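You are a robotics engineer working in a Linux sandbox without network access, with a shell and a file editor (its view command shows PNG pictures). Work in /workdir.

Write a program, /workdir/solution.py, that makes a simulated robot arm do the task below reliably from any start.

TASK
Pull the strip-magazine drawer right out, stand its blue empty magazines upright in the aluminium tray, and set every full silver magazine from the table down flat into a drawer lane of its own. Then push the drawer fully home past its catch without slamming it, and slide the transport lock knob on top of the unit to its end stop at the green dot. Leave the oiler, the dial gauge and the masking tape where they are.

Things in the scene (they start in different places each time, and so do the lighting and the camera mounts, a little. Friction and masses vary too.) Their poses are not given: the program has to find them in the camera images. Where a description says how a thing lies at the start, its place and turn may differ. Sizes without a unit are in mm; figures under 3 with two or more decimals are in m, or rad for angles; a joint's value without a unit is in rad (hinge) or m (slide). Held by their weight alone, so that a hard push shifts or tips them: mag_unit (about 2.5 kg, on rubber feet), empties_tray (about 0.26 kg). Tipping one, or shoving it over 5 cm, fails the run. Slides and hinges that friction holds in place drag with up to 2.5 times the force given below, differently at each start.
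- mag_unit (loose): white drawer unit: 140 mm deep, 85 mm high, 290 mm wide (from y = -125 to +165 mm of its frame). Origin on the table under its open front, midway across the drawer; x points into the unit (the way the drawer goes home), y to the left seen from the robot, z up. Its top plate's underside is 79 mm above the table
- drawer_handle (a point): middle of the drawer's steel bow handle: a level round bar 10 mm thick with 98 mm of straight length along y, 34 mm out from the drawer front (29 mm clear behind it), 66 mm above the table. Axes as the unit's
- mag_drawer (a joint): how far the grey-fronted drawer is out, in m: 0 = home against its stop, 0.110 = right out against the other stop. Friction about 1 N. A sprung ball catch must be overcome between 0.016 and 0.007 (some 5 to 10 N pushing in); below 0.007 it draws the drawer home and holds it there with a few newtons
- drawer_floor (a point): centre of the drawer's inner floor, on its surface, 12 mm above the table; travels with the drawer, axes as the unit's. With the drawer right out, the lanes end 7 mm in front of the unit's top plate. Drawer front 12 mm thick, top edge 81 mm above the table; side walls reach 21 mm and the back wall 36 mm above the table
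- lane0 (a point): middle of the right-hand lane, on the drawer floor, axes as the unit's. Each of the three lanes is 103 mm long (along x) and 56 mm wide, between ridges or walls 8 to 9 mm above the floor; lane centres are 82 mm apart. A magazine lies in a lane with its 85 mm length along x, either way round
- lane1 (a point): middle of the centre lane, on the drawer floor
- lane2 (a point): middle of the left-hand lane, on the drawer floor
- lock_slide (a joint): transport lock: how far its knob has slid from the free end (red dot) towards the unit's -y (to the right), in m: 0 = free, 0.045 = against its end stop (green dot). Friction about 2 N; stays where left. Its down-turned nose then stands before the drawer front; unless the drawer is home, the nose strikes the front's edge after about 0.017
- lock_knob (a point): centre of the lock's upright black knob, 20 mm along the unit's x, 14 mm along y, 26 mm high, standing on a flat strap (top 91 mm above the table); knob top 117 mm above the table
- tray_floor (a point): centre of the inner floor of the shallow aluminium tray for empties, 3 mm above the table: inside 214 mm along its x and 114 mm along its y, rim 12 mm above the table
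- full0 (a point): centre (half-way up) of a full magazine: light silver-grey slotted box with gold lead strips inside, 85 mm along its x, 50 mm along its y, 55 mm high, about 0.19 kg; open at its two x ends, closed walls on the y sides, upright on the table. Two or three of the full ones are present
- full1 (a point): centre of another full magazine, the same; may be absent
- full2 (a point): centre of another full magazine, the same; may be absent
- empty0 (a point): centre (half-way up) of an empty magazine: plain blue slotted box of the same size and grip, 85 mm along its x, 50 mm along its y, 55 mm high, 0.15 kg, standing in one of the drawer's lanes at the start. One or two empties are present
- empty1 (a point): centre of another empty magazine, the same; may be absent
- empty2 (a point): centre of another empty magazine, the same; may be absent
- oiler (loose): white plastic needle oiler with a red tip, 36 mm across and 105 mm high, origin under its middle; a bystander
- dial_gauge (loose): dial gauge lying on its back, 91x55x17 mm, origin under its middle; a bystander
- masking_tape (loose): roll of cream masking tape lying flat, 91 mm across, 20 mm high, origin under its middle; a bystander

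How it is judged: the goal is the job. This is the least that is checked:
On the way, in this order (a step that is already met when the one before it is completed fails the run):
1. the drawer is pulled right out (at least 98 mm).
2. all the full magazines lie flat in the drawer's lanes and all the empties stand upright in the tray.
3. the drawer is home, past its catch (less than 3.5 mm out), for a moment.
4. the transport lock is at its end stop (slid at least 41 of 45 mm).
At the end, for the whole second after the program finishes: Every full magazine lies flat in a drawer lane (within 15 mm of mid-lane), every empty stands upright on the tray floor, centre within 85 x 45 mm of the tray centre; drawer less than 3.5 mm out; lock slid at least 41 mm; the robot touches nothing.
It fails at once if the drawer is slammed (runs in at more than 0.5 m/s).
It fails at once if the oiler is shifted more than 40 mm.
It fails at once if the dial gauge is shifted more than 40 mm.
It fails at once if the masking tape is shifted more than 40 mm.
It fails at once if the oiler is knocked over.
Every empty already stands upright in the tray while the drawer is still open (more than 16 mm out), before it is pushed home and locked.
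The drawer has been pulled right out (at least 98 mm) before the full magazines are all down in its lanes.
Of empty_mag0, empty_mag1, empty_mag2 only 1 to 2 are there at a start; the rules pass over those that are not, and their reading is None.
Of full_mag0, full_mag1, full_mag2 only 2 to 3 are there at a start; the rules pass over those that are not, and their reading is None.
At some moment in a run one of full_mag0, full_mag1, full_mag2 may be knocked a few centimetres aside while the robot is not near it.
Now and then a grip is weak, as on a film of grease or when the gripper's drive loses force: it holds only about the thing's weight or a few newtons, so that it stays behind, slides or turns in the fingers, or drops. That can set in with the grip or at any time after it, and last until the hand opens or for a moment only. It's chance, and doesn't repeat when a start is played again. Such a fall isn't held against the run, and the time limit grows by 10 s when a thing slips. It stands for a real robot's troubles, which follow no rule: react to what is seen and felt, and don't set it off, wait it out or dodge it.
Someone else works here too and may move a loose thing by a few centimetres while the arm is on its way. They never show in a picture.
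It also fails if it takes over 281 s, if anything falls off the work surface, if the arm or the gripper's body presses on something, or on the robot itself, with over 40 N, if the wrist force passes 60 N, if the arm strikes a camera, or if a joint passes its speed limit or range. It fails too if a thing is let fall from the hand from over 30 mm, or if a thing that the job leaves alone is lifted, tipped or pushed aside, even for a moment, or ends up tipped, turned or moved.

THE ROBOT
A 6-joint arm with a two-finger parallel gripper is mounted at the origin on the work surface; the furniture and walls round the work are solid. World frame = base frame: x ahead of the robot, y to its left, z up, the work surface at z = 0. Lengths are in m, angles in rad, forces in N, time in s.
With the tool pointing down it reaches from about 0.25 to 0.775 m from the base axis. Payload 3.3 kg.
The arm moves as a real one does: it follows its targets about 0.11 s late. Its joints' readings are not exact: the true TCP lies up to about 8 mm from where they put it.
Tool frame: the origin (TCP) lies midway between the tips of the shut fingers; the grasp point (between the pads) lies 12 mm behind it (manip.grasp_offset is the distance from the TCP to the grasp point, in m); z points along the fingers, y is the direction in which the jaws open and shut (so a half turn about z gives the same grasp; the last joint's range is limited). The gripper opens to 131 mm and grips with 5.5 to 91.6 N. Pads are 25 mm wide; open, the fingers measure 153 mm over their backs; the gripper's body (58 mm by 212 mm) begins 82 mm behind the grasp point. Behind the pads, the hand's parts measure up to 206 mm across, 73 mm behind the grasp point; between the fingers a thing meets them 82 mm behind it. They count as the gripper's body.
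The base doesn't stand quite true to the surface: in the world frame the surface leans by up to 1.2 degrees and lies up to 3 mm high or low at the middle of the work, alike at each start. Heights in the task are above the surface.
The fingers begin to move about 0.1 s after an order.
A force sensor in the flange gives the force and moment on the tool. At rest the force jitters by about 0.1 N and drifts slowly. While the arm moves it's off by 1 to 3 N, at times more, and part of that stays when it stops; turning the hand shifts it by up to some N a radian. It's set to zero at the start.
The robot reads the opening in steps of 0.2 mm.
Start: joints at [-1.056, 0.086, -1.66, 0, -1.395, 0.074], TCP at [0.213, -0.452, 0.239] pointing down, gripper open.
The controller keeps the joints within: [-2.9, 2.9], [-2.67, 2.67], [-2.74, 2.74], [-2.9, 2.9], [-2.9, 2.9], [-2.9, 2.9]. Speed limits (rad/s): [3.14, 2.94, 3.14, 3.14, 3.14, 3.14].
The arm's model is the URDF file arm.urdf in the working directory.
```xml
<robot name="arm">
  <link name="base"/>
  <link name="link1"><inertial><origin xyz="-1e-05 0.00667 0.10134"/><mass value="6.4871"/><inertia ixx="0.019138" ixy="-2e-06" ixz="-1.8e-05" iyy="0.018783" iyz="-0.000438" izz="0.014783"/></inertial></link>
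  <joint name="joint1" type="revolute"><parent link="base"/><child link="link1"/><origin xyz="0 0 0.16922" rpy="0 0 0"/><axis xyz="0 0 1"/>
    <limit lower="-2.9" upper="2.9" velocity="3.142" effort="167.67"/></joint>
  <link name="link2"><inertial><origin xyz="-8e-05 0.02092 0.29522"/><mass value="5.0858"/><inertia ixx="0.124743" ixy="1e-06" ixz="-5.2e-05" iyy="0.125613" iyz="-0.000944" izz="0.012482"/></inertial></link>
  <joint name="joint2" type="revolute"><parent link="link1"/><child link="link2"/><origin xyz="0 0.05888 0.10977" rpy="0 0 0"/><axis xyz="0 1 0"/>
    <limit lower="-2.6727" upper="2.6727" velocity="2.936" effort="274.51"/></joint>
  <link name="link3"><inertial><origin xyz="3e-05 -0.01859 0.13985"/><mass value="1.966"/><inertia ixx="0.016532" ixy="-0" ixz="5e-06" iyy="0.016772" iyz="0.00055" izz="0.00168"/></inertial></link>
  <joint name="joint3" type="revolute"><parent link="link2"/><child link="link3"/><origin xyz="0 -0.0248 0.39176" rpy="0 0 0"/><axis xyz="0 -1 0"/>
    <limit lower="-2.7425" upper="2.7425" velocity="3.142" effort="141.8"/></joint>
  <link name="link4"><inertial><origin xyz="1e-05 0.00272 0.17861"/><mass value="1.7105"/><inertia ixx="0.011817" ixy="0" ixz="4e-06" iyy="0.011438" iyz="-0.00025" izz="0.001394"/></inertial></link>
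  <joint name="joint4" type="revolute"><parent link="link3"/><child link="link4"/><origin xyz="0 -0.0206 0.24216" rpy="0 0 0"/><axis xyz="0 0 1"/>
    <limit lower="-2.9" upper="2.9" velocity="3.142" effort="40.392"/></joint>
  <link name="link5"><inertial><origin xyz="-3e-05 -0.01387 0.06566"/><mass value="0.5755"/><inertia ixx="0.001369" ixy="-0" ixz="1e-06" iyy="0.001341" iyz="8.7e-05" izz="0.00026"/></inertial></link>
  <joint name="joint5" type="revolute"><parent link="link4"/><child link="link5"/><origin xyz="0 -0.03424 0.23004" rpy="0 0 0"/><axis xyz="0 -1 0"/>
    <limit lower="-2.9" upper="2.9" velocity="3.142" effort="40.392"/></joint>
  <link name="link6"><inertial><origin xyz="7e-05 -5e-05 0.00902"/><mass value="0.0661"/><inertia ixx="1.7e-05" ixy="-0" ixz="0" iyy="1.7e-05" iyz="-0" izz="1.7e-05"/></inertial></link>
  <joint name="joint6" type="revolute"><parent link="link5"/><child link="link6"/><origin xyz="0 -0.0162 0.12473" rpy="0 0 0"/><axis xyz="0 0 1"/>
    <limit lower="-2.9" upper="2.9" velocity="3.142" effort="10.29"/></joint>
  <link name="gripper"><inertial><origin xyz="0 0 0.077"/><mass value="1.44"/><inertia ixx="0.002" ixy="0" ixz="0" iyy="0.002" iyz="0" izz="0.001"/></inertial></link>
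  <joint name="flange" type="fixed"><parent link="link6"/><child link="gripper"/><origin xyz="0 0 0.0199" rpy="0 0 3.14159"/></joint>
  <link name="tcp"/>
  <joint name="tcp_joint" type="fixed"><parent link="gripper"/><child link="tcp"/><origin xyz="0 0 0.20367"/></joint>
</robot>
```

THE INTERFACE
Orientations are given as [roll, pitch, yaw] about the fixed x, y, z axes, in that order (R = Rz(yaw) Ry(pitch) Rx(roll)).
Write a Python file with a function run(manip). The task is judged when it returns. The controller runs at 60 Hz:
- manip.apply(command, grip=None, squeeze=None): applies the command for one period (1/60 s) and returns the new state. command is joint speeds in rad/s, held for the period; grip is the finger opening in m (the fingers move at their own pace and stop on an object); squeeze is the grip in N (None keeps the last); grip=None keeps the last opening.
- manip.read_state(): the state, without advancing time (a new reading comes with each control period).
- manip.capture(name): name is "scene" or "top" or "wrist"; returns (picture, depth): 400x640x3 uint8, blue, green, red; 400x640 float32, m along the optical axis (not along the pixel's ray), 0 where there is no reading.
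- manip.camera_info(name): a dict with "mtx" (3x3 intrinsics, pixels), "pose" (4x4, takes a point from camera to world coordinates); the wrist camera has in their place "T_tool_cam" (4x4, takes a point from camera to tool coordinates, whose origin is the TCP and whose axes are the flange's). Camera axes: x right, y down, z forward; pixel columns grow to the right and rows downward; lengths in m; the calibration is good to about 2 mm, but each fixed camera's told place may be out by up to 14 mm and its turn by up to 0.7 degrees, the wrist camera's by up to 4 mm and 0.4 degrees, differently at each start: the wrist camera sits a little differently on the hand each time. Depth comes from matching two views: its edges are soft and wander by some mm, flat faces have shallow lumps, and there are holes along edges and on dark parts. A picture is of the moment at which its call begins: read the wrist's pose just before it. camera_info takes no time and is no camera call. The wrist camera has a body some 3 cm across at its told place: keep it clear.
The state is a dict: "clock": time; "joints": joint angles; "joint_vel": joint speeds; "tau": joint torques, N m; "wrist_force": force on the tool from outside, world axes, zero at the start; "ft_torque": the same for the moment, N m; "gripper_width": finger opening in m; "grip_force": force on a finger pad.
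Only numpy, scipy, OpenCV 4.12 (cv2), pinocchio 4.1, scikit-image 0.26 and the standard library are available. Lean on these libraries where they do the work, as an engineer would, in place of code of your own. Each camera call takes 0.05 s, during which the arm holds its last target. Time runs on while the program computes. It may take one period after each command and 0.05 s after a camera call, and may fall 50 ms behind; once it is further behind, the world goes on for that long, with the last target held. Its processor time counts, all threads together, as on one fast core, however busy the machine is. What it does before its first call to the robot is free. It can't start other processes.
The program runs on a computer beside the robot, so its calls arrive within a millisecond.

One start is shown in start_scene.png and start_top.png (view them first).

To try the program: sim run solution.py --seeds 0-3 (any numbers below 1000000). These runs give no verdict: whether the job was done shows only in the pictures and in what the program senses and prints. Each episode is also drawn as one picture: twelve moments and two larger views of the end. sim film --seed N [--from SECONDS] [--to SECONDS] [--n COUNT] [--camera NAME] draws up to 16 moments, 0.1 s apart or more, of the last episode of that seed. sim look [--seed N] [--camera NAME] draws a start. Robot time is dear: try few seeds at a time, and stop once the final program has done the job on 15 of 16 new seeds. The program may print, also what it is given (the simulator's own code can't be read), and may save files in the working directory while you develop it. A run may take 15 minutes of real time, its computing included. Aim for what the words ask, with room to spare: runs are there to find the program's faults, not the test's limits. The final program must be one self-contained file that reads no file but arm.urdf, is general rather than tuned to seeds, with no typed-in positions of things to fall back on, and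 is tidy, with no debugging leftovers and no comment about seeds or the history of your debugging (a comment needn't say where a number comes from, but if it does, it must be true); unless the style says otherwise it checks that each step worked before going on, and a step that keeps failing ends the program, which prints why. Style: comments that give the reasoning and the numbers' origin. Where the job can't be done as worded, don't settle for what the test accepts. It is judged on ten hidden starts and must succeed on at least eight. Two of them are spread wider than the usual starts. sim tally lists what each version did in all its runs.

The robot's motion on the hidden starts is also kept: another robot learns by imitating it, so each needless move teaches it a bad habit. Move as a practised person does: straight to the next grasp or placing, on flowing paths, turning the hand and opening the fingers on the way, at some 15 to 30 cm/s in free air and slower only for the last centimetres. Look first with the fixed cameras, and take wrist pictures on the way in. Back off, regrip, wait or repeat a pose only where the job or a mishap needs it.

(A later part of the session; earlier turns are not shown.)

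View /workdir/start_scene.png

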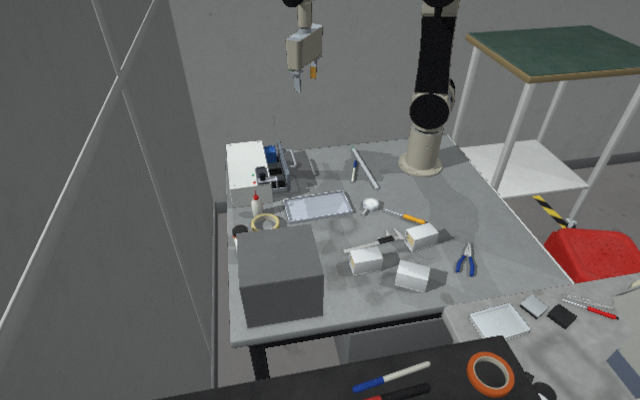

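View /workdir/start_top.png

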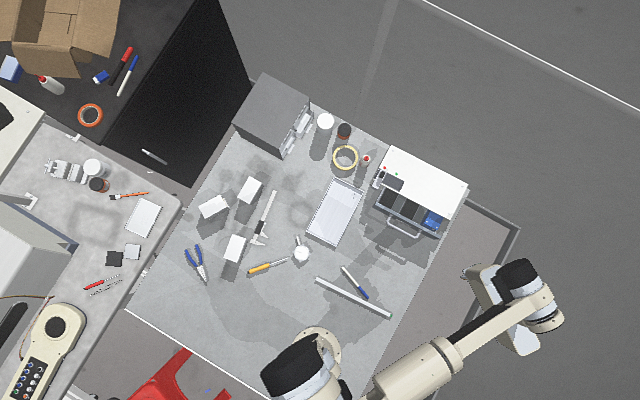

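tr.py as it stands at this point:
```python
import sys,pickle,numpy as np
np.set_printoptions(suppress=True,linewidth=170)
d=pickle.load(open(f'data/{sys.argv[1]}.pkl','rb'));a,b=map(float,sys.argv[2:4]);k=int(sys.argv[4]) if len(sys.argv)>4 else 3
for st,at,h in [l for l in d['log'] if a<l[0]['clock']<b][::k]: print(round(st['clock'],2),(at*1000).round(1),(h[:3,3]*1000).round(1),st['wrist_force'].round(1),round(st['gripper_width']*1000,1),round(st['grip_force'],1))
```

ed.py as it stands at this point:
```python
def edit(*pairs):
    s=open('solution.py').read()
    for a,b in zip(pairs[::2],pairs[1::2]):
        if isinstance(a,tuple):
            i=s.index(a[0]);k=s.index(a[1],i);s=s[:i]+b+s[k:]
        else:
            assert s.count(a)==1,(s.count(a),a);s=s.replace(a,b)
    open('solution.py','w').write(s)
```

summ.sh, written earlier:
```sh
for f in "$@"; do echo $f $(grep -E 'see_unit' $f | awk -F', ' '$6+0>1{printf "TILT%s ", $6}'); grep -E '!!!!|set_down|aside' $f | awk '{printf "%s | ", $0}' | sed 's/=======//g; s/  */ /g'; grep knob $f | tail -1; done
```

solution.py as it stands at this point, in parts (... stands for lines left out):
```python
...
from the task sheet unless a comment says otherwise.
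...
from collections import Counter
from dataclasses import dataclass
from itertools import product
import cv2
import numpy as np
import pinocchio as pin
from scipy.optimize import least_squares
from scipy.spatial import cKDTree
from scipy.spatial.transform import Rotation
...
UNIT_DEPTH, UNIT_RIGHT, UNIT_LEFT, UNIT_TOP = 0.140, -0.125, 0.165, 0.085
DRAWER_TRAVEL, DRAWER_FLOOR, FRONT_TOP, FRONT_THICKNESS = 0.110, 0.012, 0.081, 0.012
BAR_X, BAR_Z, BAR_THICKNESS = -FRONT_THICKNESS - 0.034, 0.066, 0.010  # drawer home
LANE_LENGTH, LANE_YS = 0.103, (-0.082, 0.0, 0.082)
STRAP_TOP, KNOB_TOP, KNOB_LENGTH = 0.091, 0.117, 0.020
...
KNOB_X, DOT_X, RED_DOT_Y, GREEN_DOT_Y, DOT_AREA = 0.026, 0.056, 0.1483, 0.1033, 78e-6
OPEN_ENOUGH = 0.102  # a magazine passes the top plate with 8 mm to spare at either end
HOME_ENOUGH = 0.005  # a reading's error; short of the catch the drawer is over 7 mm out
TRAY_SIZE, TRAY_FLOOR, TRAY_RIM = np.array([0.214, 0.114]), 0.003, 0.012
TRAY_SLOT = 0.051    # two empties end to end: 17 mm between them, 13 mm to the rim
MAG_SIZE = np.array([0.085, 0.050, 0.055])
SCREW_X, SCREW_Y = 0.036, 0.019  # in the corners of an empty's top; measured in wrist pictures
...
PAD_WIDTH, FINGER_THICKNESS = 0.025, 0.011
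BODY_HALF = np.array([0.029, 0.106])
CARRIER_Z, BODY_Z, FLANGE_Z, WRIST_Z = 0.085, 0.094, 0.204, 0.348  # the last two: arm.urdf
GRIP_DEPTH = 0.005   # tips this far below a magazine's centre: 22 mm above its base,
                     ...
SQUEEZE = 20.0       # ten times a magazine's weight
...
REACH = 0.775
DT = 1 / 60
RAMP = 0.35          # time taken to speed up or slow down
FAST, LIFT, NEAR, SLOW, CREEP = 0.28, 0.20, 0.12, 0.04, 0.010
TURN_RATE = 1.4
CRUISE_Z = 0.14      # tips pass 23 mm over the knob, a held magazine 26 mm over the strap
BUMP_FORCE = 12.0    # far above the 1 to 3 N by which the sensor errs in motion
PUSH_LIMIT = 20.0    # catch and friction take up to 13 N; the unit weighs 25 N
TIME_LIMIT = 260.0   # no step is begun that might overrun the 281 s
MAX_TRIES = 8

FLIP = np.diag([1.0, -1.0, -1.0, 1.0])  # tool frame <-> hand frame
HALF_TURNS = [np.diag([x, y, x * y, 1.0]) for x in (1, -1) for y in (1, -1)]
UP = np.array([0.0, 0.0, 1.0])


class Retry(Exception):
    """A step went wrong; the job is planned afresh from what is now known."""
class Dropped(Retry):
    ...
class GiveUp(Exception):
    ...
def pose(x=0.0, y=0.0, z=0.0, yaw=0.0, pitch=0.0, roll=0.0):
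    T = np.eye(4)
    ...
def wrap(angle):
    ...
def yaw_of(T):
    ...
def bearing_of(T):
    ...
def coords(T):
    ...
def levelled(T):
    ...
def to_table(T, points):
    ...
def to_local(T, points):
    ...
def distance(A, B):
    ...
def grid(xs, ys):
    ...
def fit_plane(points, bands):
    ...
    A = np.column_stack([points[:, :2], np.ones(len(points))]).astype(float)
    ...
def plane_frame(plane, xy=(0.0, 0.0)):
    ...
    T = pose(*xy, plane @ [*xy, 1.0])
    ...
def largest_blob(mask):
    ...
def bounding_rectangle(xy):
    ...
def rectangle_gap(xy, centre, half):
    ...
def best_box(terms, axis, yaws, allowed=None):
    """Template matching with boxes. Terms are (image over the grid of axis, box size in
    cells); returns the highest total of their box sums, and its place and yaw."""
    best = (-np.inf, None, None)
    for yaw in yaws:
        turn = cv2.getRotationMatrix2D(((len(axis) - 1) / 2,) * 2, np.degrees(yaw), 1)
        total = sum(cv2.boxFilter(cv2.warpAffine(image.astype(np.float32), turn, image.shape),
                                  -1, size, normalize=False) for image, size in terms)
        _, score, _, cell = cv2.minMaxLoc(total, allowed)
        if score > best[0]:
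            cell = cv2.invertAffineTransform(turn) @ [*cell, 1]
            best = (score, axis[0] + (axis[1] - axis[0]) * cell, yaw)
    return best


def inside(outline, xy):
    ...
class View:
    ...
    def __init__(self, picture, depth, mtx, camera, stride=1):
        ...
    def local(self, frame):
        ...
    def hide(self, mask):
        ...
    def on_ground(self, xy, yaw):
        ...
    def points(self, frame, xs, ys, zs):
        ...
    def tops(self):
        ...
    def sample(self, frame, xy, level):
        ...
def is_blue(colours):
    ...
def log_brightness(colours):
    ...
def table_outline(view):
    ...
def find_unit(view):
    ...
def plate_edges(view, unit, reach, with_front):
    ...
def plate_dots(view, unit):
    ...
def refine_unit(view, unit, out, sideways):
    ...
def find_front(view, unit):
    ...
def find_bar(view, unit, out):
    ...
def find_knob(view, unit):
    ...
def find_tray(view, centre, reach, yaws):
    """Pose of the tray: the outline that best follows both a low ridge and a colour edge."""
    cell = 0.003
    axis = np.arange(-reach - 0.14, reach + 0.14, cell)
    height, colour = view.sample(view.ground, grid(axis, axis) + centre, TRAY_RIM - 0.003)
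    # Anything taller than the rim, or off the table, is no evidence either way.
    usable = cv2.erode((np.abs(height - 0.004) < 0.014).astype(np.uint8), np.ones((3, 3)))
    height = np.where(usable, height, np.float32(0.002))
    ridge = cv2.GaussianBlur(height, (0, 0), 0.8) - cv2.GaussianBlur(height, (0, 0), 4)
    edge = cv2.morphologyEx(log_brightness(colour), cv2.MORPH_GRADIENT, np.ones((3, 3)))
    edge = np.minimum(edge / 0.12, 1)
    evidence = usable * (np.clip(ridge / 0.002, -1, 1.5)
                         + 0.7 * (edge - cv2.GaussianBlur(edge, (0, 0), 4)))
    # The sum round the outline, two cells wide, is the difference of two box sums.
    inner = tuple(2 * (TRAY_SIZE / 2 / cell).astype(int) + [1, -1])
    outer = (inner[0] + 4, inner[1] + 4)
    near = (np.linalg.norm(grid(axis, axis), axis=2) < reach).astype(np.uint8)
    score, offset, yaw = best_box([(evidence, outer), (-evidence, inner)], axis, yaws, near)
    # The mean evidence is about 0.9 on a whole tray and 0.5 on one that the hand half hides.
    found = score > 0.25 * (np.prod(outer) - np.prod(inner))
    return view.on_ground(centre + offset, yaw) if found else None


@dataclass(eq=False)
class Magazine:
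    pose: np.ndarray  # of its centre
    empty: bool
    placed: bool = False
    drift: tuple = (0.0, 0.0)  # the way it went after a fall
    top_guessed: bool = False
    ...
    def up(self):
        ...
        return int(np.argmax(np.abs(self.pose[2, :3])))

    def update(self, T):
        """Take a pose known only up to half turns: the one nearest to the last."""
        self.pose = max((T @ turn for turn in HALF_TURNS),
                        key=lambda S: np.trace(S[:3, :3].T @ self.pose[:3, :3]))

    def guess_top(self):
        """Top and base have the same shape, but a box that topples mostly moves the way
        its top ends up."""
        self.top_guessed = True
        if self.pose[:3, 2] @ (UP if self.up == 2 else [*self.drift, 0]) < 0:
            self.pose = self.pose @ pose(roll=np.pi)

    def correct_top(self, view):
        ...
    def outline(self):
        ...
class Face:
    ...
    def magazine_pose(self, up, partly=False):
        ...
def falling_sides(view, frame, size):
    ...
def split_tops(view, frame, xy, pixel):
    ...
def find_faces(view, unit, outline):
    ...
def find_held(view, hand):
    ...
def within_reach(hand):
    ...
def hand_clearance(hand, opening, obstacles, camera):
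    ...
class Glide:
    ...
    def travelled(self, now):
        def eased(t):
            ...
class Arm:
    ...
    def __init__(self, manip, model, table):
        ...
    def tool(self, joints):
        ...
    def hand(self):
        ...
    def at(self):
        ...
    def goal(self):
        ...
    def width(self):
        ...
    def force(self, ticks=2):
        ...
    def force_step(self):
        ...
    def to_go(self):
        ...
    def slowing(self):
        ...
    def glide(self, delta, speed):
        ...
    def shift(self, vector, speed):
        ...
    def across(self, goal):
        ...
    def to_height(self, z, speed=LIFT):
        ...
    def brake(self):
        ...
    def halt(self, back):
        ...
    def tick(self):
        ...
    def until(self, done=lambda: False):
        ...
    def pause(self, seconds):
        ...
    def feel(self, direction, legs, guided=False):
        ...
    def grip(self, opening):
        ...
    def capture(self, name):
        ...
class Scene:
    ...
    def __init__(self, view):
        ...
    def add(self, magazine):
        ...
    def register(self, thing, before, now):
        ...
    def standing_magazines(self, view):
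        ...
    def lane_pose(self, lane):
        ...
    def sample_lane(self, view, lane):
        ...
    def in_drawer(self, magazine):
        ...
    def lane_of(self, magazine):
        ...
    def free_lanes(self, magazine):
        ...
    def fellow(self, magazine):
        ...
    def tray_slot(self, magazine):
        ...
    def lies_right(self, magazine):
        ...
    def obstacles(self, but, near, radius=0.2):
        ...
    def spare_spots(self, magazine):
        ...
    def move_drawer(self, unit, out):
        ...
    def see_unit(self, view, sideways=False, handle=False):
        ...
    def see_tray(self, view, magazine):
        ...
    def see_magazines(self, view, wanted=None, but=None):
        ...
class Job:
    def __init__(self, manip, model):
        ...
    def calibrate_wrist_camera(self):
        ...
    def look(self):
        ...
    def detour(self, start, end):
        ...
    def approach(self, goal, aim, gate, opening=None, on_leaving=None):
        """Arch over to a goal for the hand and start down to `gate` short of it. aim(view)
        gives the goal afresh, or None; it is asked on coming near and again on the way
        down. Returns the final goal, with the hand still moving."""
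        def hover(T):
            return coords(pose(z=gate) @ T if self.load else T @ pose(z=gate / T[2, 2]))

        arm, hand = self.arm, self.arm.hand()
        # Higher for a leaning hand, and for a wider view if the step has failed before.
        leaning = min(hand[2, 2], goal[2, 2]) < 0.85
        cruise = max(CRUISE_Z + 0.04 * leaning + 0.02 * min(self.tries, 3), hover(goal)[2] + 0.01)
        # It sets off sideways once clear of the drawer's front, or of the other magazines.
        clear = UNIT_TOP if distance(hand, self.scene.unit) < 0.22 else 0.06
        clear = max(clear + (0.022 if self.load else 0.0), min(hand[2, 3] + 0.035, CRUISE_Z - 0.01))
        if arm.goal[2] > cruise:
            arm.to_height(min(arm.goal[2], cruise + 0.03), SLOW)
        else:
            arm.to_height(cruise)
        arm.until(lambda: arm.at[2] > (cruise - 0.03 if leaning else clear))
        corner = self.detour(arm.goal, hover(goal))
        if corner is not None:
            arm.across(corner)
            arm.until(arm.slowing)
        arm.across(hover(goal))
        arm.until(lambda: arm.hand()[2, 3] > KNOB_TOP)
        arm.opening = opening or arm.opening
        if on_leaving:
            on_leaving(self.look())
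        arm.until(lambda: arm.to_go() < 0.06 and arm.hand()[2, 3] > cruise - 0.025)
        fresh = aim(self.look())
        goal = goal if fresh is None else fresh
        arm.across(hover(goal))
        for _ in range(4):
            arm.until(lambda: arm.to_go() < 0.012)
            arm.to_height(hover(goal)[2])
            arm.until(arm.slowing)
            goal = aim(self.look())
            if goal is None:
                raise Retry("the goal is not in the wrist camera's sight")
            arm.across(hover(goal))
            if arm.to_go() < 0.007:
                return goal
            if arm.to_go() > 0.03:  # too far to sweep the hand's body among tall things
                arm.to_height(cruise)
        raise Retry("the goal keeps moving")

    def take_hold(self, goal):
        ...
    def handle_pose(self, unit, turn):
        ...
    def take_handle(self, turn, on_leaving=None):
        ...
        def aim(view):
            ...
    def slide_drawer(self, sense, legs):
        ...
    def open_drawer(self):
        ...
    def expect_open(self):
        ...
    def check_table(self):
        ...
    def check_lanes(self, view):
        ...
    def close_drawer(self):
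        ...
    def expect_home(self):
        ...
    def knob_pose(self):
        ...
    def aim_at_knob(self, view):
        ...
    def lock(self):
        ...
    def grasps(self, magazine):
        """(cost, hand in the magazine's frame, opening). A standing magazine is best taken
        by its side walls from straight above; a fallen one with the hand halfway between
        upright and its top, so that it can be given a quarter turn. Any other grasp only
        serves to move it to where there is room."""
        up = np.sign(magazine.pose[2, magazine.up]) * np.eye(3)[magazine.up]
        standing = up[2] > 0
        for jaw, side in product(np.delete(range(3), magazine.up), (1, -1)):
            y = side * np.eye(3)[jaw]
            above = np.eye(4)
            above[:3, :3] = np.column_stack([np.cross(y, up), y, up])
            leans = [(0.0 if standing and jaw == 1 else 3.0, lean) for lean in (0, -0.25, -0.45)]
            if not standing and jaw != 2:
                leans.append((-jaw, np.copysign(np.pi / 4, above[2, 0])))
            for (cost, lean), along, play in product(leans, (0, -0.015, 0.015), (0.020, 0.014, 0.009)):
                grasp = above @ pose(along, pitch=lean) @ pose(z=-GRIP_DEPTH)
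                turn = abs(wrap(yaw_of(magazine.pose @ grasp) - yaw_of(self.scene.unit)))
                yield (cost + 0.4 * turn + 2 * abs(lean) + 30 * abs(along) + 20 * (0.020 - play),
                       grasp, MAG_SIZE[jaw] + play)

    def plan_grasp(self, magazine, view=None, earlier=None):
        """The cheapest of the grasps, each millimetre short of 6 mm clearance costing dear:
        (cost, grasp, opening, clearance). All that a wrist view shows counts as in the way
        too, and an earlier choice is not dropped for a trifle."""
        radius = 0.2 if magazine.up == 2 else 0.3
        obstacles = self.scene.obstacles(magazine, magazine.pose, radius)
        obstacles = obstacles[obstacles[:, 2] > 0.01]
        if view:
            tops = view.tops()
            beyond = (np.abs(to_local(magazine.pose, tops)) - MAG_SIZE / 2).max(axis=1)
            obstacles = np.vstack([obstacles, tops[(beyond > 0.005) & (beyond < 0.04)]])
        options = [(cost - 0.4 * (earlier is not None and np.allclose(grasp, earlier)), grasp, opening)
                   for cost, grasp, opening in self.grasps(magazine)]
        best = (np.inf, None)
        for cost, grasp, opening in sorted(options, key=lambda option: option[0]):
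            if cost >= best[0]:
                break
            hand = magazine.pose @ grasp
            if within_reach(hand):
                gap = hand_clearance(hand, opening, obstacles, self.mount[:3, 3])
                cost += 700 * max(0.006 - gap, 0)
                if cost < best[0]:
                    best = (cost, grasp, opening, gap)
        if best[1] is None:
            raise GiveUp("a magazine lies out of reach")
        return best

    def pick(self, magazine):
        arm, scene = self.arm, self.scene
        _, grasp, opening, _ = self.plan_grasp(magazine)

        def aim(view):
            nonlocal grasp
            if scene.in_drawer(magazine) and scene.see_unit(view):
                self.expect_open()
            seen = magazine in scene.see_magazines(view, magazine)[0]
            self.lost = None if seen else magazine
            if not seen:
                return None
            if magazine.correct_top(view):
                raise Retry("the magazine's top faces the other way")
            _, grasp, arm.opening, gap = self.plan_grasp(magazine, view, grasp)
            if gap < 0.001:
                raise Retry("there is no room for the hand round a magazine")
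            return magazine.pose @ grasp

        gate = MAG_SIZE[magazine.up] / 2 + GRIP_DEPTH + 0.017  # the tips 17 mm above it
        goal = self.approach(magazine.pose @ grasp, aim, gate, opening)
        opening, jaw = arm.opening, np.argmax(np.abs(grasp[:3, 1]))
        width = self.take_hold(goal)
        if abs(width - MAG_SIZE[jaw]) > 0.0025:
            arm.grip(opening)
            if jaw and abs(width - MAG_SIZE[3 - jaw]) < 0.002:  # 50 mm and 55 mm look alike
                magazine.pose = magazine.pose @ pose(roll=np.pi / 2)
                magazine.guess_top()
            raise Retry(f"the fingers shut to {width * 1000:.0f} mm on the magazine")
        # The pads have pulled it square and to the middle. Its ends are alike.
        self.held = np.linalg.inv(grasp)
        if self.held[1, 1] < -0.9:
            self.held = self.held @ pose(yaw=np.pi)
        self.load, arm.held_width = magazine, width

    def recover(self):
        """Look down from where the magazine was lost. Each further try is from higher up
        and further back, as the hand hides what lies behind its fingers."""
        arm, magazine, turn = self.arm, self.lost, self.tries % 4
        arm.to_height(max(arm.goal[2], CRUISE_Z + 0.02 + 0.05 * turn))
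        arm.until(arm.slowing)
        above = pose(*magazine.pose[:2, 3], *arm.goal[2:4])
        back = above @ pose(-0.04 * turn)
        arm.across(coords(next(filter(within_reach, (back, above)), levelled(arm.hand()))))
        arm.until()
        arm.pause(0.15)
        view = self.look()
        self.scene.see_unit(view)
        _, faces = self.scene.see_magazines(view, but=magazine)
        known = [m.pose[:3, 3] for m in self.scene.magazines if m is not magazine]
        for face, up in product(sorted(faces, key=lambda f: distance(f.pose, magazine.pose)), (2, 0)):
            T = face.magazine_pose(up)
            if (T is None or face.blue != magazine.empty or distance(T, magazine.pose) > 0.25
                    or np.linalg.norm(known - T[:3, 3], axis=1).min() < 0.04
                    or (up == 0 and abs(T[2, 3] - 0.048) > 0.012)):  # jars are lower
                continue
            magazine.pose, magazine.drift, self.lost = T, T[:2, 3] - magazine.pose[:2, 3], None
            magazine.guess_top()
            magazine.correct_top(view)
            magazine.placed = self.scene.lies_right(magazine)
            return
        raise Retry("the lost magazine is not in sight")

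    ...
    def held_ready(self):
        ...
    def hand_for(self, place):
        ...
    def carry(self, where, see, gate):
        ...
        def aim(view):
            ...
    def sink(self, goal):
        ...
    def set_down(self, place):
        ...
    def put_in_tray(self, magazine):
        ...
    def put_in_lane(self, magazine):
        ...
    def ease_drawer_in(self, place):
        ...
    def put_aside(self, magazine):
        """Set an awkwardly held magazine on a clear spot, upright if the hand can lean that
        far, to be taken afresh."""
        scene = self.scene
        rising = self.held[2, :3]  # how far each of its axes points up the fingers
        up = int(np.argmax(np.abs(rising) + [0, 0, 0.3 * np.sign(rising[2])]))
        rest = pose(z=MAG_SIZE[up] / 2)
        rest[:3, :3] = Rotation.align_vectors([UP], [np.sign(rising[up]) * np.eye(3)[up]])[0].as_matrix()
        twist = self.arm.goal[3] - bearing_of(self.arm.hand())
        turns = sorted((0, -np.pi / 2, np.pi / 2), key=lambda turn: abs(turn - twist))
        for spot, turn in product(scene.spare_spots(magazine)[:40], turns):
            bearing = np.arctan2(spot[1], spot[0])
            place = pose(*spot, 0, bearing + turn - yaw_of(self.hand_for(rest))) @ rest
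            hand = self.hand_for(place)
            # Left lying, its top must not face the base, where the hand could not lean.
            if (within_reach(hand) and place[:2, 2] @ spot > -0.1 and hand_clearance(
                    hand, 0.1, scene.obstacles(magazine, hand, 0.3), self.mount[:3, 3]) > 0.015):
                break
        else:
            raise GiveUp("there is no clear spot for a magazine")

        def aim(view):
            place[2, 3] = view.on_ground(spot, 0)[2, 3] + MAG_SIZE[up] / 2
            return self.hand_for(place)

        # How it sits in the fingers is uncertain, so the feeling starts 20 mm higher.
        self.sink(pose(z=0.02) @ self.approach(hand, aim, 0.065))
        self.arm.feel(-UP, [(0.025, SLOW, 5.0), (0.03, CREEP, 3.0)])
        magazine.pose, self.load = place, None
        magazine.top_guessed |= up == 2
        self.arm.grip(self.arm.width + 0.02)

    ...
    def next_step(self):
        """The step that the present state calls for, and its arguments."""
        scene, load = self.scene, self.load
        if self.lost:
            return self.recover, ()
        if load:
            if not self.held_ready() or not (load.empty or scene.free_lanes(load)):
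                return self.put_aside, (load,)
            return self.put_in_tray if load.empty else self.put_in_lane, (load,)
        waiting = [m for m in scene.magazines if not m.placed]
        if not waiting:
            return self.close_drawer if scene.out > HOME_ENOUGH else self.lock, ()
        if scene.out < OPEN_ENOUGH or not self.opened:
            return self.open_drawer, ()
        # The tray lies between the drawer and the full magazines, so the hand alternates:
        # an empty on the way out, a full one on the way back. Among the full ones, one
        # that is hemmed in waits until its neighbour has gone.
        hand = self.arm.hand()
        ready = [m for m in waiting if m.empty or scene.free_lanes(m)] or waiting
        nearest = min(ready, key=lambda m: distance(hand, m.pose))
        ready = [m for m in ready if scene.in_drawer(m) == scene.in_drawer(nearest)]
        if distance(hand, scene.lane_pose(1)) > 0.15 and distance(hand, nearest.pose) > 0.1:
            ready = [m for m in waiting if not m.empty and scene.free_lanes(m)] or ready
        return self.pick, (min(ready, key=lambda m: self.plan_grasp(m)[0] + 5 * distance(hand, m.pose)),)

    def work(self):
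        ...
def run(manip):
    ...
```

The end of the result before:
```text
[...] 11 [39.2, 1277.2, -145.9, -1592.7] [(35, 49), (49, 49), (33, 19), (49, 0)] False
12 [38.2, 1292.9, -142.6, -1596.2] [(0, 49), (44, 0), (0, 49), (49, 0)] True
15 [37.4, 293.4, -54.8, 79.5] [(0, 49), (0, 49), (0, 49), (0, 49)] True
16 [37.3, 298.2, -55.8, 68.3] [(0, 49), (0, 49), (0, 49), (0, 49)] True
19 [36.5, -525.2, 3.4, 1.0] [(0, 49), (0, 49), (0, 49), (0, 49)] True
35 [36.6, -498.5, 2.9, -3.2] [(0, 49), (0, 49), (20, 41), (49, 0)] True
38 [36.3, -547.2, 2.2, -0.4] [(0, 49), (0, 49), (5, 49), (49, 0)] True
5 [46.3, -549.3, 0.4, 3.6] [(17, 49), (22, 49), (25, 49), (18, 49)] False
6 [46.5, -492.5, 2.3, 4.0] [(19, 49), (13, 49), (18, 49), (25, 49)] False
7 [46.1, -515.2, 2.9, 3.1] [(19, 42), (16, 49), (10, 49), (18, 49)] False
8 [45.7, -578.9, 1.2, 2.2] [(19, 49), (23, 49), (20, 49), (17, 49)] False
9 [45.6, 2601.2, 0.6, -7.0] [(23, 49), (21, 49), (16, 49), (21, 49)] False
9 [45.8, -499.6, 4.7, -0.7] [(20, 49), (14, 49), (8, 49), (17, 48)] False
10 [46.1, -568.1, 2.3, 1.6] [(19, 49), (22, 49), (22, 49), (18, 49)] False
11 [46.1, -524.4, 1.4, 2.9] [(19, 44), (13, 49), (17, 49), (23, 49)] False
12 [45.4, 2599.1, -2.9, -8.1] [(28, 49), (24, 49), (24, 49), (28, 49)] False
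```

```bash
cd /workdir && rm -f data/r*; python3 mkdev.py hook2.py; sim run dev.py --seeds 15-18 | cut -c1-200; sh summ.sh data/r*.txt >/dev/null
```

```text
seed 15: stopped at 39.05 s: the force at the wrist passed 60 N (39.05 s, 0.19 s of it while the program computed)
  peaks (forces smoothed over 0.04 s; joint_speed as a share of its limit): {'wrist_N': 66.23, 'joint_speed': 0.54}; upsets: ['full_mag1 knocked at 35.3 s']
  printed:
    inject 9.5 empty [579. -19. 140.]
    9.8 s: the magazine slipped out of the fingers
    inject 14.5 full [541. 308.  59.]
    14.8 s: the magazine slipped out of the fingers
    18.3 s: the fingers shut to 55 mm on the magazine
    inject 22.2 full [430. 318. 142.]
    22.4 s: the magazine slipped out of the fingers
    inject 34.0 empty [581. -18.  94.]
    34.0 s: the magazine stops short of the floor
    34.7 s: the hand ran into something
    36.4 s: the magazine stops short of the floor
    37.1 s: the hand ran into something
    39.0 s: the magazine stops short of the floor
    , aim, gate))
                  ~~~~~~~~~~~~~^^^^^^^^^^^^^^^^^^^^^^^^^^^^^^^^^^^
      File "/workdir/dev.py", line 1061, in approach
        arm.until(lambda: arm.at[2] > (cruise - 0.03 if leaning else clear))
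        ~~~~~~~~~^^^^^^^^^^^^^^^^^^^^^^^^^^^^^^^^^^^^^^^^^^^^^^^^^^^^^^^^^^^
      File "/workdir/dev.py", line 730, in until
        self.pause(0.6)
        ~~~~~~~~~~^^^^^
      File "/workdir/dev.py", line 735, in pause
        self.tick()
        ~~~~~~~~~^^
      File "/workdir/dev.py", line 714, in tick
        self.state = self.manip.apply(speeds, grip=self.opening, squeeze=SQUEEZE)
                     ~~~~~~~~~~~~~~~~^^^^^^^^^^^^^^^^^^^^^^^^^^^^^^^^^^^^^^^^^^^^
      File "/workdir/dev.py", line 1503, in apply
        st=manip.apply(c,grip=grip,squeeze=squeeze);log.append((st,JOB[0].arm.at,JOB[0].arm.hand() ));return st
    Over: ended
    
    data/r2338641 finished at 39.0
    Exception ignored in: <_io.TextIOWrapper mode='rw' encoding='UTF-8'>
    Traceback (most recent call last):
    BrokenPipeError: [Errno 32] Broken pipe
seed 16: ran (64.99 s, 0.51 s of it while the program computed)
  peaks (forces smoothed over 0.04 s; joint_speed as a share of its limit): {'wrist_N': 13.92, 'joint_speed': 0.63}; upsets: ['full_mag0 was moved 20 mm at 16.0 s']
  printed:
    inject 8.1 empty [ 362. -329.  100.]
    8.4 s: the magazine slipped out of the fingers
    18.8 s: the magazine slipped out of the fingers
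    30.1 s: the magazine slipped out of the fingers
    inject 44.6 full [401. -23. 142.]
    44.9 s: the magazine slipped out of the fingers
    Done: magazines exchanged, drawer home and locked.
    data/r2338862 finished at 63.4
seed 17: ran (83.81 s, 0.26 s of it while the program computed)
  peaks (forces smoothed over 0.04 s; joint_speed as a share of its limit): {'wrist_N': 25.42, 'joint_speed': 0.63}; upsets: ['full_mag1 knocked at 53.4 s']
  printed:
    inject 9.3 empty [510.  -6. 142.]
    9.6 s: the magazine slipped out of the fingers
    inject 20.4 full [ 489. -138.  142.]
    20.7 s: the magazine slipped out of the fingers
    24.0 s: the fingers shut to 55 mm on the magazine
    inject 37.9 full [ 467. -213.  142.]
    38.3 s: the magazine slipped out of the fingers
    inject 43.8 full [426. 394.  85.]
    44.1 s: the magazine slipped out of the fingers
    Stopped: pick keeps failing.
    data/r2339013 finished at 82.3
seed 18: ran (73.33 s, 0.63 s of it while the program computed)
  peaks (forces smoothed over 0.04 s; joint_speed as a share of its limit): {'wrist_N': 20.07, 'joint_speed': 0.66}; upsets: ['full_mag0 knocked at 8.0 s', 'full_mag0 was moved 35 mm at 11.3 s']
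  printed:
    inject 8.8 empty [ 491. -201.  142.]
    9.1 s: the magazine slipped out of the fingers
    inject 15.3 full [515. -31. 143.]
    15.6 s: the magazine slipped out of the fingers
    inject 25.6 empty [555. -17. 113.]
    25.9 s: the magazine slipped out of the fingers
    inject 38.0 full [472.  46. 142.]
    38.3 s: the magazine slipped out of the fingers
    41.5 s: the fingers shut to 55 mm on the magazine
    62.8 s: the magazine slipped out of the fingers
    65.5 s: the fingers shut to 55 mm on the magazine
    Stopped: pick keeps failing.
    data/r2339357 finished at 71.8
seed 15 drawn, picture: /workdir/pics/film_72_15.png
seed 16 drawn, picture: /workdir/pics/film_72_16.png
seed 17 drawn, picture: /workdir/pics/film_72_17.png
seed 18 drawn, picture: /workdir/pics/film_72_18.png
4 run
```

```bash
cd /workdir && echo 15; cut -c1-200 data/r2338641.txt | grep -v plan_grasp | tail -28; python3 tr.py r2338641 33.7 35.4 4; echo 17; cut -c1-200 data/r2339013.txt | grep -E '====|!!!!|grip|feel|plan' | tail -42;  echo 18; cut -c1-200 data/r2339357.txt | grep -E '====|!!!!|grip|feel|see_mag' | tail -62
```

```text
15
 33.74- 33.74 see_magazines [(1, [608.7, 9.9, 38.1, 2639.5, -7.6, 2934.4])]
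 33.74- 33.74 see_tray (True, [537.7, 2.3, 6.4, -476.2])
 34.01- 34.04 feel (True, [582.0, -18.5, 84.4, -474.7])
 34.04- 34.09 look (29, [582.0, -18.5, 84.4, -474.7, -2.6], [2.0, 0.0, 5.8, 0.0, 4.0, 0.0])
 34.01- 34.09 set_down !!!! the magazine stops short of the floor
 32.09- 34.09 put_in_tray !!!! the magazine stops short of the floor
 34.09- 34.71 put_in_tray !!!! the hand ran into something
 35.36- 35.46 look (30, [582.5, -21.4, 165.7, -476.0, -8.3], [1.9, 0.0, 10.4, 0.0, 8.6, 0.0])
 35.46- 35.46 see_magazines [(1, [612.2, 13.9, 38.0, 2618.5, -11.6, 2931.9])]
 35.46- 35.46 see_tray (True, [542.4, 9.5, 6.6, -476.2])
 35.88- 35.98 look (31, [587.6, -13.2, 140.3, -477.5, -11.3], [2.2, 0.0, 10.4, 0.0, 18.1, 0.0])
 35.98- 35.98 see_magazines [(1, [611.9, 11.9, 37.7, 2676.4, -2.5, 2932.8])]
 35.98- 35.98 see_tray (True, [541.5, 6.0, 6.4, -476.2])
 36.39- 36.44 feel (True, [587.2, -14.5, 77.0, -473.7])
 36.44- 36.49 look (32, [587.2, -14.5, 77.0, -473.7, -23.2], [2.2, 0.0, 10.6, 0.0, 18.9, 0.0])
 36.39- 36.49 set_down !!!! the magazine stops short of the floor
 34.71- 36.49 put_in_tray !!!! the magazine stops short of the floor
 36.49- 37.11 put_in_tray !!!! the hand ran into something
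 37.89- 37.99 look (33, [586.1, -18.1, 185.3, -476.8, -24.1], [0.2, 0.0, 18.7, 0.0, 31.3, 0.0])
 37.99- 37.99 see_magazines [(0, [481.3, -243.1, 45.3, -475.6, 3.7, 2.4])]
 37.99- 37.99 see_tray (True, [539.3, 6.5, 6.5, -441.3])
 38.54- 38.64 look (34, [586.5, -14.7, 134.8, -442.2, -34.5], [0.3, 0.0, 18.6, 0.0, 25.1, 0.0])
 38.64- 38.64 see_magazines [(1, [611.7, 11.9, 37.6, 2677.3, -2.2, 2937.7])]
 38.64- 38.64 see_tray (True, [539.8, 5.7, 6.4, -441.3])
 38.91- 38.98 feel (True, [587.4, -13.9, 67.9, -438.7])
 38.98- 39.02 look (35, [587.4, -13.9, 67.9, -438.7, -29.0], [0.8, 0.0, 19.2, 0.0, -7.4, -0.0])
 38.91- 39.02 set_down !!!! the magazine stops short of the floor
 37.11- 39.02 put_in_tray !!!! the magazine stops short of the floor
33.76 [ 579.9  -18.8  105.4 -476.2   -0.     0. ] [582.  -17.8 130.9] [-0.5 -0.1 -1.5] 50.6 19.7
33.83 [ 580.2  -19.1   96.7 -476.2   -0.3    0. ] [580.7 -17.9 112.6] [-1.9 -0.2 -1.9] 50.6 19.7
33.89 [ 580.9  -19.7   89.8 -476.2   -0.7    0. ] [579.9 -17.8 103.5] [-1.6 -0.3 -1.5] 50.6 19.7
33.96 [ 581.3  -20.1   80.9 -476.2   -1.     0. ] [580.4 -17.9  95.8] [-1.6  0.1 -0.9] 50.6 19.7
34.02 [ 581.4  -20.2   70.  -476.2   -1.1    0. ] [581.5 -18.2  88.3] [-1.8  0.3  1.7] 50.6 19.7
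34.14 [ 582.8  -20.5   81.3 -474.    -6.2   -0.4] [583.7 -20.3  75.9] [-5.8 -4.9 28.9] 54.9 21.8
34.21 [ 582.8  -20.5   81.3 -474.    -6.2   -0.4] [583.7 -20.4  75.6] [-0.9  0.5  0.8] 54.8 19.0
34.27 [ 582.8  -20.5   81.3 -474.    -6.2   -0.4] [583.3 -20.4  76.5] [-1.5 -0.  -1. ] 54.6 18.9
34.34 [ 582.8  -20.5   81.3 -474.    -6.2   -0.4] [582.5 -20.5  76.9] [-1.5  0.2 -1.1] 54.6 18.9
34.41 [ 582.8  -20.5   81.3 -474.    -6.2   -0.4] [582.  -20.5  77.5] [-1.2  0.1 -1.4] 54.6 18.9
34.48 [ 582.8  -20.5   81.3 -474.    -6.2   -0.4] [581.9 -20.5  78.2] [-1.6  0.2 -1. ] 54.6 18.9
34.54 [ 582.8  -20.5   81.3 -474.    -6.2   -0.4] [581.9 -20.5  78.9] [-1.5  0.2 -1.5] 54.6 18.9
34.61 [ 582.8  -20.5   81.3 -474.    -6.2   -0.4] [581.9 -20.5  79.5] [-1.5  0.1 -1.2] 54.6 18.9
34.67 [ 582.8  -20.5   81.3 -474.    -6.2   -0.4] [581.9 -20.5  80. ] [-1.5  0.1 -1.4] 54.6 18.9
34.74 [ 582.8  -20.5   81.3 -474.    -6.2   -0.4] [582.3 -20.5  80.5] [-1.   0.  -1.2] 54.6 18.9
34.81 [ 582.8  -20.5   82.7 -474.    -6.2   -0.4] [582.7 -20.5  81. ] [-0.8  0.2 -1.7] 54.6 18.9
34.88 [ 582.8  -20.5   87.  -474.    -6.2   -0.4] [582.7 -20.5  81.6] [-1.   0.3 -1.9] 54.6 18.9
34.94 [ 582.8  -20.5   95.1 -474.    -6.2   -0.4] [582.4 -20.6  83.6] [-0.7  0.5 -2.3] 54.6 18.9
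35.01 [ 582.8  -20.5  106.5 -474.    -6.2   -0.4] [582.  -20.7  88.5] [-1.7  0.4 -3.1] 54.6 18.9
35.08 [ 582.8  -20.5  119.6 -474.    -6.2   -0.4] [582.  -20.9  97.3] [-1.4  0.1 -2.4] 54.6 18.9
35.14 [ 582.6  -20.5  132.9 -474.2   -5.9   -0.4] [582.4 -21.1 109.5] [-1.8 -0.2 -1.3] 54.6 18.9
35.21 [ 582.   -20.3  146.3 -475.1   -5.1   -0.2] [583.  -21.3 123.2] [-1.8 -0.  -1.7] 54.6 18.9
35.27 [ 581.5  -20.2  159.  -475.9   -4.3   -0.1] [583.1 -21.4 137.1] [-1.6 -0.3 -1.8] 54.6 18.9
35.34 [ 581.3  -20.1  169.4 -476.2   -4.    -0. ] [582.7 -21.4 150.5] [-2.1  0.4 -0.7] 54.3 19.0
17
 54.66- 54.94 grip 55.4
 52.14- 54.94 pick =======
 56.36- 58.34 feel (True, [360.4, -120.1, 26.0, -321.7])
 58.34- 58.59 grip 73.2
 54.94- 58.59 put_aside =======
 58.59- 58.59 plan_grasp (np.float64(3.08), [0.0, 5.0, 0.0, 3141.6, -0.0, -1570.8], np.float64(0.075), np.float64(0.0312))
 58.59- 58.59 plan_grasp (np.float64(3.08), [0.0, 5.0, 0.0, 3141.6, -0.0, -1570.8], np.float64(0.075), np.float64(0.0312))
 59.44- 59.44 plan_grasp (np.float64(2.67), [0.0, 5.0, 0.0, 3141.6, -0.0, -1570.8], np.float64(0.075), np.float64(0.0316))
 59.86- 59.86 plan_grasp (np.float64(2.68), [0.0, 5.0, 0.0, 3141.6, -0.0, -1570.8], np.float64(0.075), np.float64(0.0311))
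 60.58- 60.86 grip 55.4
 58.59- 60.86 pick =======
 62.27- 64.22 feel (True, [360.4, -120.1, 26.3, -321.7])
 64.22- 64.47 grip 73.2
 60.86- 64.47 put_aside =======
 64.47- 64.47 plan_grasp (np.float64(3.08), [0.0, 5.0, 0.0, 3141.6, -0.0, -1570.8], np.float64(0.075), np.float64(0.0312))
 64.47- 64.47 plan_grasp (np.float64(3.08), [0.0, 5.0, 0.0, 3141.6, -0.0, -1570.8], np.float64(0.075), np.float64(0.0312))
 65.33- 65.33 plan_grasp (np.float64(2.67), [0.0, 5.0, 0.0, 3141.6, -0.0, -1570.8], np.float64(0.075), np.float64(0.0319))
 65.74- 65.74 plan_grasp (np.float64(2.66), [0.0, 5.0, 0.0, 3141.6, -0.0, -1570.8], np.float64(0.075), np.float64(0.0327))
 66.58- 66.86 grip 55.1
 64.47- 66.86 pick =======
 68.28- 70.26 feel (True, [360.4, -120.1, 26.0, -321.7])
 70.26- 70.51 grip 72.9
 66.86- 70.51 put_aside =======
 70.51- 70.51 plan_grasp (np.float64(3.08), [0.0, 5.0, 0.0, 3141.6, -0.0, -1570.8], np.float64(0.075), np.float64(0.0312))
 70.51- 70.51 plan_grasp (np.float64(3.08), [0.0, 5.0, 0.0, 3141.6, -0.0, -1570.8], np.float64(0.075), np.float64(0.0312))
 71.36- 71.36 plan_grasp (np.float64(2.69), [0.0, 5.0, 0.0, 3141.6, -0.0, -1570.8], np.float64(0.075), np.float64(0.0309))
 71.78- 71.78 plan_grasp (np.float64(2.69), [0.0, 5.0, 0.0, 3141.6, -0.0, -1570.8], np.float64(0.075), np.float64(0.0308))
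 72.49- 72.78 grip 54.9
 70.51- 72.78 pick =======
 74.19- 76.14 feel (True, [360.4, -120.1, 26.3, -321.7])
 76.14- 76.39 grip 72.7
 72.78- 76.39 put_aside =======
 76.39- 76.39 plan_grasp (np.float64(3.08), [0.0, 5.0, 0.0, 3141.6, -0.0, -1570.8], np.float64(0.075), np.float64(0.0312))
 76.39- 76.39 plan_grasp (np.float64(3.08), [0.0, 5.0, 0.0, 3141.6, -0.0, -1570.8], np.float64(0.075), np.float64(0.0312))
 77.24- 77.24 plan_grasp (np.float64(2.68), [0.0, 5.0, 0.0, 3141.6, -0.0, -1570.8], np.float64(0.075), np.float64(0.0311))
 77.66- 77.66 plan_grasp (np.float64(2.67), [0.0, 5.0, 0.0, 3141.6, -0.0, -1570.8], np.float64(0.075), np.float64(0.0318))
 78.38- 78.66 grip 54.9
 76.39- 78.66 pick =======
 80.08- 82.03 feel (True, [360.4, -120.1, 26.3, -321.7])
 82.03- 82.28 grip 72.7
 78.66- 82.28 put_aside =======
 82.28- 82.28 plan_grasp (np.float64(3.08), [0.0, 5.0, 0.0, 3141.6, -0.0, -1570.8], np.float64(0.075), np.float64(0.0312))
18
 28.32- 28.61 grip 50.1
 26.79- 28.61 pick =======
 29.44- 29.44 see_magazines [(1, [508.2, -96.6, 26.8, 2793.9, -4.2, -3137.9])]
 29.81- 29.81 see_magazines [(1, [508.3, -95.2, 26.8, 2716.9, -3.0, -3137.0])]
 30.23- 31.39 feel (True, [559.4, -18.8, 29.5, -378.6])
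 31.39- 31.61 grip 63.3
 28.61- 31.61 put_in_tray =======
 33.61- 33.61 see_magazines []
 34.16- 34.16 see_magazines [(0, [429.0, 401.2, 29.1, 2656.0, -4.8, 5.8])]
 34.51- 34.51 see_magazines [(0, [428.6, 401.3, 29.1, 2574.5, -4.1, 7.2])]
 34.74- 34.74 see_magazines [(0, [428.3, 401.0, 29.1, 2650.0, -5.1, 6.8])]
 34.98- 34.98 see_magazines [(0, [428.3, 400.9, 29.1, 2669.7, -4.7, 7.0])]
 35.73- 36.01 grip 50.6
 31.61- 36.01 pick =======
 36.01- 38.33 put_in_lane !!!! the magazine slipped out of the fingers
 39.36- 39.36 see_magazines [(0, [457.4, -263.7, 43.3, -411.3, 2.8, -4.4]), (1, [560.1, -18.0, 34.3, -372.4, 2.5, -5.6]), (1, [507.7, -103.2, 26.7, -3300.5, -2.4, -3138.8])]
 38.33- 39.36 recover =======
 39.64- 39.64 see_magazines [(1, [507.8, -103.3, 26.7, -3286.6, -2.2, -3139.4]), (1, [560.0, -18.1, 34.3, -326.2, 4.5, -3.9]), (0, [452.7, -3.1, 34.8, 2442.4, 37.5, 142.1]), (0, [457.2, -264.2, 43.3, 
 40.24- 40.24 see_magazines [(1, [507.7, -103.1, 26.1, -3234.3, -6.1, -3139.2]), (0, [453.1, -2.7, 34.4, 2433.8, 37.8, 141.5]), (1, [560.1, -17.4, 33.8, -374.8, 5.3, -3.0])]
 40.99- 41.26 grip 54.9
 41.26- 41.48 grip 67.5
 39.36- 41.48 pick !!!! the fingers shut to 55 mm on the magazine
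 42.39- 42.39 see_magazines [(1, [560.5, -17.1, 33.8, -329.0, 4.3, -3.6]), (1, [507.6, -102.5, 26.1, -3256.5, -6.8, -3141.6]), (0, [453.8, -1.6, 36.8, 2443.5, 34.8, 1714.6])]
 42.92- 42.92 see_magazines [(0, [453.9, -1.8, 36.8, 2393.5, 41.3, 1711.5]), (1, [507.9, -102.4, 26.1, -3276.1, -4.3, -3139.6]), (1, [560.2, -17.5, 33.8, -367.0, 4.5, -2.8])]
 43.79- 44.08 grip 55.1
 41.48- 44.08 pick =======
 45.77- 47.76 feel (True, [360.5, -100.0, 24.9, -270.8])
 47.76- 48.01 grip 72.9
 44.08- 48.01 put_aside =======
 48.86- 48.86 see_magazines [(0, [361.3, -99.1, 29.9, -3389.5, -2.3, 1574.4])]
 49.27- 49.27 see_magazines [(0, [361.2, -98.8, 29.9, -3353.7, -2.9, 1573.8])]
 50.11- 50.39 grip 55.3
 48.01- 50.39 pick =======
 51.83- 53.81 feel (True, [360.5, -100.1, 25.0, -270.9])
 53.81- 54.06 grip 73.1
 50.39- 54.06 put_aside =======
 54.91- 54.91 see_magazines [(0, [360.3, -98.7, 29.9, 2850.7, -2.4, 1574.3])]
 55.33- 55.33 see_magazines [(0, [359.7, -99.6, 29.9, 2840.8, -2.6, 1575.2])]
 56.04- 56.33 grip 54.9
 54.06- 56.33 pick =======
 57.76- 59.71 feel (True, [360.5, -100.1, 25.3, -270.9])
 59.71- 59.96 grip 72.7
 56.33- 59.96 put_aside =======
 60.81- 60.81 see_magazines [(0, [360.9, -99.8, 29.9, -3408.5, -2.6, 1574.6])]
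 61.23- 61.23 see_magazines [(0, [361.0, -99.3, 29.9, 2823.3, -2.4, 1572.8])]
 62.11- 62.39 grip 55.4
 59.96- 62.39 pick =======
 62.39- 62.83 put_aside !!!! the magazine slipped out of the fingers
 63.62- 63.62 see_magazines []
 62.83- 63.62 recover =======
 63.73- 63.73 see_magazines [(0, [360.3, -99.2, 27.3, 2813.8, -2.1, 2.8])]
 64.24- 64.24 see_magazines [(0, [360.2, -99.7, 27.4, 2821.5, -3.1, 3.0])]
 64.99- 65.26 grip 54.9
 65.26- 65.47 grip 67.5
 63.62- 65.47 pick !!!! the fingers shut to 55 mm on the magazine
 66.44- 66.44 see_magazines [(0, [360.3, -99.5, 29.8, 2799.1, -2.4, 1574.4])]
 66.96- 66.96 see_magazines [(0, [360.3, -98.7, 29.9, 2841.3, -2.1, 1574.4])]
 67.83- 68.11 grip 54.9
 65.47- 68.11 pick =======
 69.54- 71.53 feel (True, [360.5, -100.1, 25.0, -270.9])
 71.53- 71.78 grip 72.7
 68.11- 71.78 put_aside =======
```

```bash
cd /workdir && cat > e11.py <<'E'
from ed import edit
edit('''    drift: tuple = (0.0, 0.0)  # the way it went after a fall
''','''    strayed: bool = False      # it has been dropped, or was not where it had been
    drift: tuple = (0.0, 0.0)  # the way it went then
''',
('''        """Take a pose known only up to half turns''','''    def guess_top'''),'''        """Take a pose known only up to half turns: the one nearest to the last. Wandering
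        edges make its turn uncertain by 3 degrees, so a small change is met halfway."""
        T = max((T @ turn for turn in HALF_TURNS),
                key=lambda S: np.trace(S[:3, :3].T @ self.pose[:3, :3]))
        change = pin.log3(T[:3, :3].T @ self.pose[:3, :3])
        if np.linalg.norm(change) < 0.11:
            T[:3, :3] = T[:3, :3] @ pin.exp3(change / 2)
        self.pose = T

''',
'''MAX_TRIES = 8
''','''MAX_TRIES = 8
MAKESHIFT = 3.0      # cost of a grasp that only serves to move a magazine; useful ones cost less
''',
'''            leans = [(0.0 if standing and jaw == 1 else 3.0, lean) for lean in (0, -0.25, -0.45)]
''','''            cost = 0.0 if standing and jaw == 1 else MAKESHIFT
            leans = [(cost, lean) for lean in (0, -0.25, -0.45)]
''','(-jaw, np.copysign','(-1.0 - 0.5 * jaw, np.copysign',
'''        if best[1] is None:
            raise GiveUp("a magazine lies out of reach")
        return best
''','''        return best
''','''        best = (np.inf, None)
        for cost, grasp''','''        best = (np.inf, None, None, 0.0)
        for cost, grasp''',
'''        _, grasp, opening, _ = self.plan_grasp(magazine)
''','''        _, grasp, opening, _ = self.plan_grasp(magazine)
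        if grasp is None:
            raise GiveUp("a magazine lies out of reach")
''',
'''            _, grasp, arm.opening, gap = self.plan_grasp(magazine, view, grasp)
            if gap < 0.001:
                raise Retry("there is no room for the hand round a magazine")
''','''            _, grasp, opening, gap = self.plan_grasp(magazine, view, grasp)
            if gap < 0.001:
                raise Retry("there is no room for the hand round a magazine")
            arm.opening = opening
''',
'''            magazine.pose, magazine.drift, self.lost = T, T[:2, 3] - magazine.pose[:2, 3], None
''','''            magazine.strayed, magazine.drift = True, T[:2, 3] - magazine.pose[:2, 3]
            magazine.pose, self.lost = T, None
''',
'''            self.look()
            if arm.hand()''','''            arm.pause(0.4)
            self.look()
            if arm.hand()''',
'''        far, to be taken afresh."""''','''        far, and turned so that there is a useful grasp to take it with afresh."""''',
'sorted((0, -np.pi / 2, np.pi / 2), key','sorted(np.radians([0, -60, 60, -120, 120]), key',
('''            hand = self.hand_for(place)
            # Left lying''','''                break
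        else:'''),'''            magazine.pose, hand = place, self.hand_for(place)
            near = scene.obstacles(magazine, hand, 0.3)
            if (within_reach(hand) and hand_clearance(hand, 0.1, near, self.mount[:3, 3]) > 0.015
                    and self.plan_grasp(magazine)[0] < MAKESHIFT):
''',
'''        magazine.pose, self.load = place, None
        magazine.top_guessed''','''        self.load = None
        magazine.top_guessed''',
'''        ready = [m for m in waiting if m.empty or scene.free_lanes(m)] or waiting
''','''        ready = [m for m in waiting if m.empty or scene.free_lanes(m)] or waiting
        for magazine in ready:
            if magazine.strayed:  # first, as it may lie where another has to go
                return self.pick, (magazine,)
''')
E
python3 e11.py; rm -f data/r*; python3 mkdev.py hook2.py; sim run dev.py --seeds 15,17,18 | cut -c1-200
```

```text
seed 15: ran (86.98 s, 0.35 s of it while the program computed)
  peaks (forces smoothed over 0.04 s; joint_speed as a share of its limit): {'wrist_N': 17.98, 'joint_speed': 0.8}; upsets: ['full_mag1 knocked at 35.3 s']
  printed:
    inject 9.4 empty [579. -19. 140.]
    9.7 s: the magazine slipped out of the fingers
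    inject 19.1 full [542. 308.  59.]
    19.4 s: the magazine slipped out of the fingers
    inject 29.8 empty [ 511. -160.  133.]
    30.1 s: the magazine slipped out of the fingers
    inject 64.8 full [ 444. -100.  142.]
    65.0 s: the magazine slipped out of the fingers
    66.0 s: the lost magazine is not in sight
    67.0 s: the lost magazine is not in sight
    Done: magazines exchanged, drawer home and locked.
    data/r2342905 finished at 85.4
seed 17: ran (60.46 s, 0.21 s of it while the program computed)
  peaks (forces smoothed over 0.04 s; joint_speed as a share of its limit): {'wrist_N': 13.02, 'joint_speed': 0.67}; upsets: ['full_mag1 knocked at 41.4 s']
  printed:
    inject 9.2 empty [509.  -5. 142.]
    9.5 s: the magazine slipped out of the fingers
    12.6 s: the magazine slipped out of the fingers
    inject 23.0 full [ 489. -140.  142.]
    23.3 s: the magazine slipped out of the fingers
    25.0 s: the drawer is only 72 mm out
    30.0 s: the drawer is only 69 mm out
    35.1 s: the drawer is only 68 mm out
    40.2 s: the drawer is only 68 mm out
    45.3 s: the drawer is only 71 mm out
    50.4 s: the drawer is only 70 mm out
    55.4 s: the drawer is only 69 mm out
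    Stopped: pick keeps failing.
    data/r2341712 finished at 58.9
seed 18: ran (55.79 s, 0.64 s of it while the program computed)
  peaks (forces smoothed over 0.04 s; joint_speed as a share of its limit): {'wrist_N': 10.94, 'joint_speed': 0.8}; upsets: ['full_mag0 knocked at 8.0 s']
  printed:
    inject 8.6 empty [ 492. -201.  142.]
    8.9 s: the magazine slipped out of the fingers
    29.8 s: the magazine's top faces the other way
    32.7 s: the fingers shut to 55 mm on the magazine
    46.0 s: the magazine's top faces the other way
    Stopped: pick keeps failing.
    data/r2341597 finished at 54.3
seed 15 drawn, picture: /workdir/pics/film_75_15.png
seed 17 drawn, picture: /workdir/pics/film_75_17.png
seed 18 drawn, picture: /workdir/pics/film_75_18.png
3 run
```

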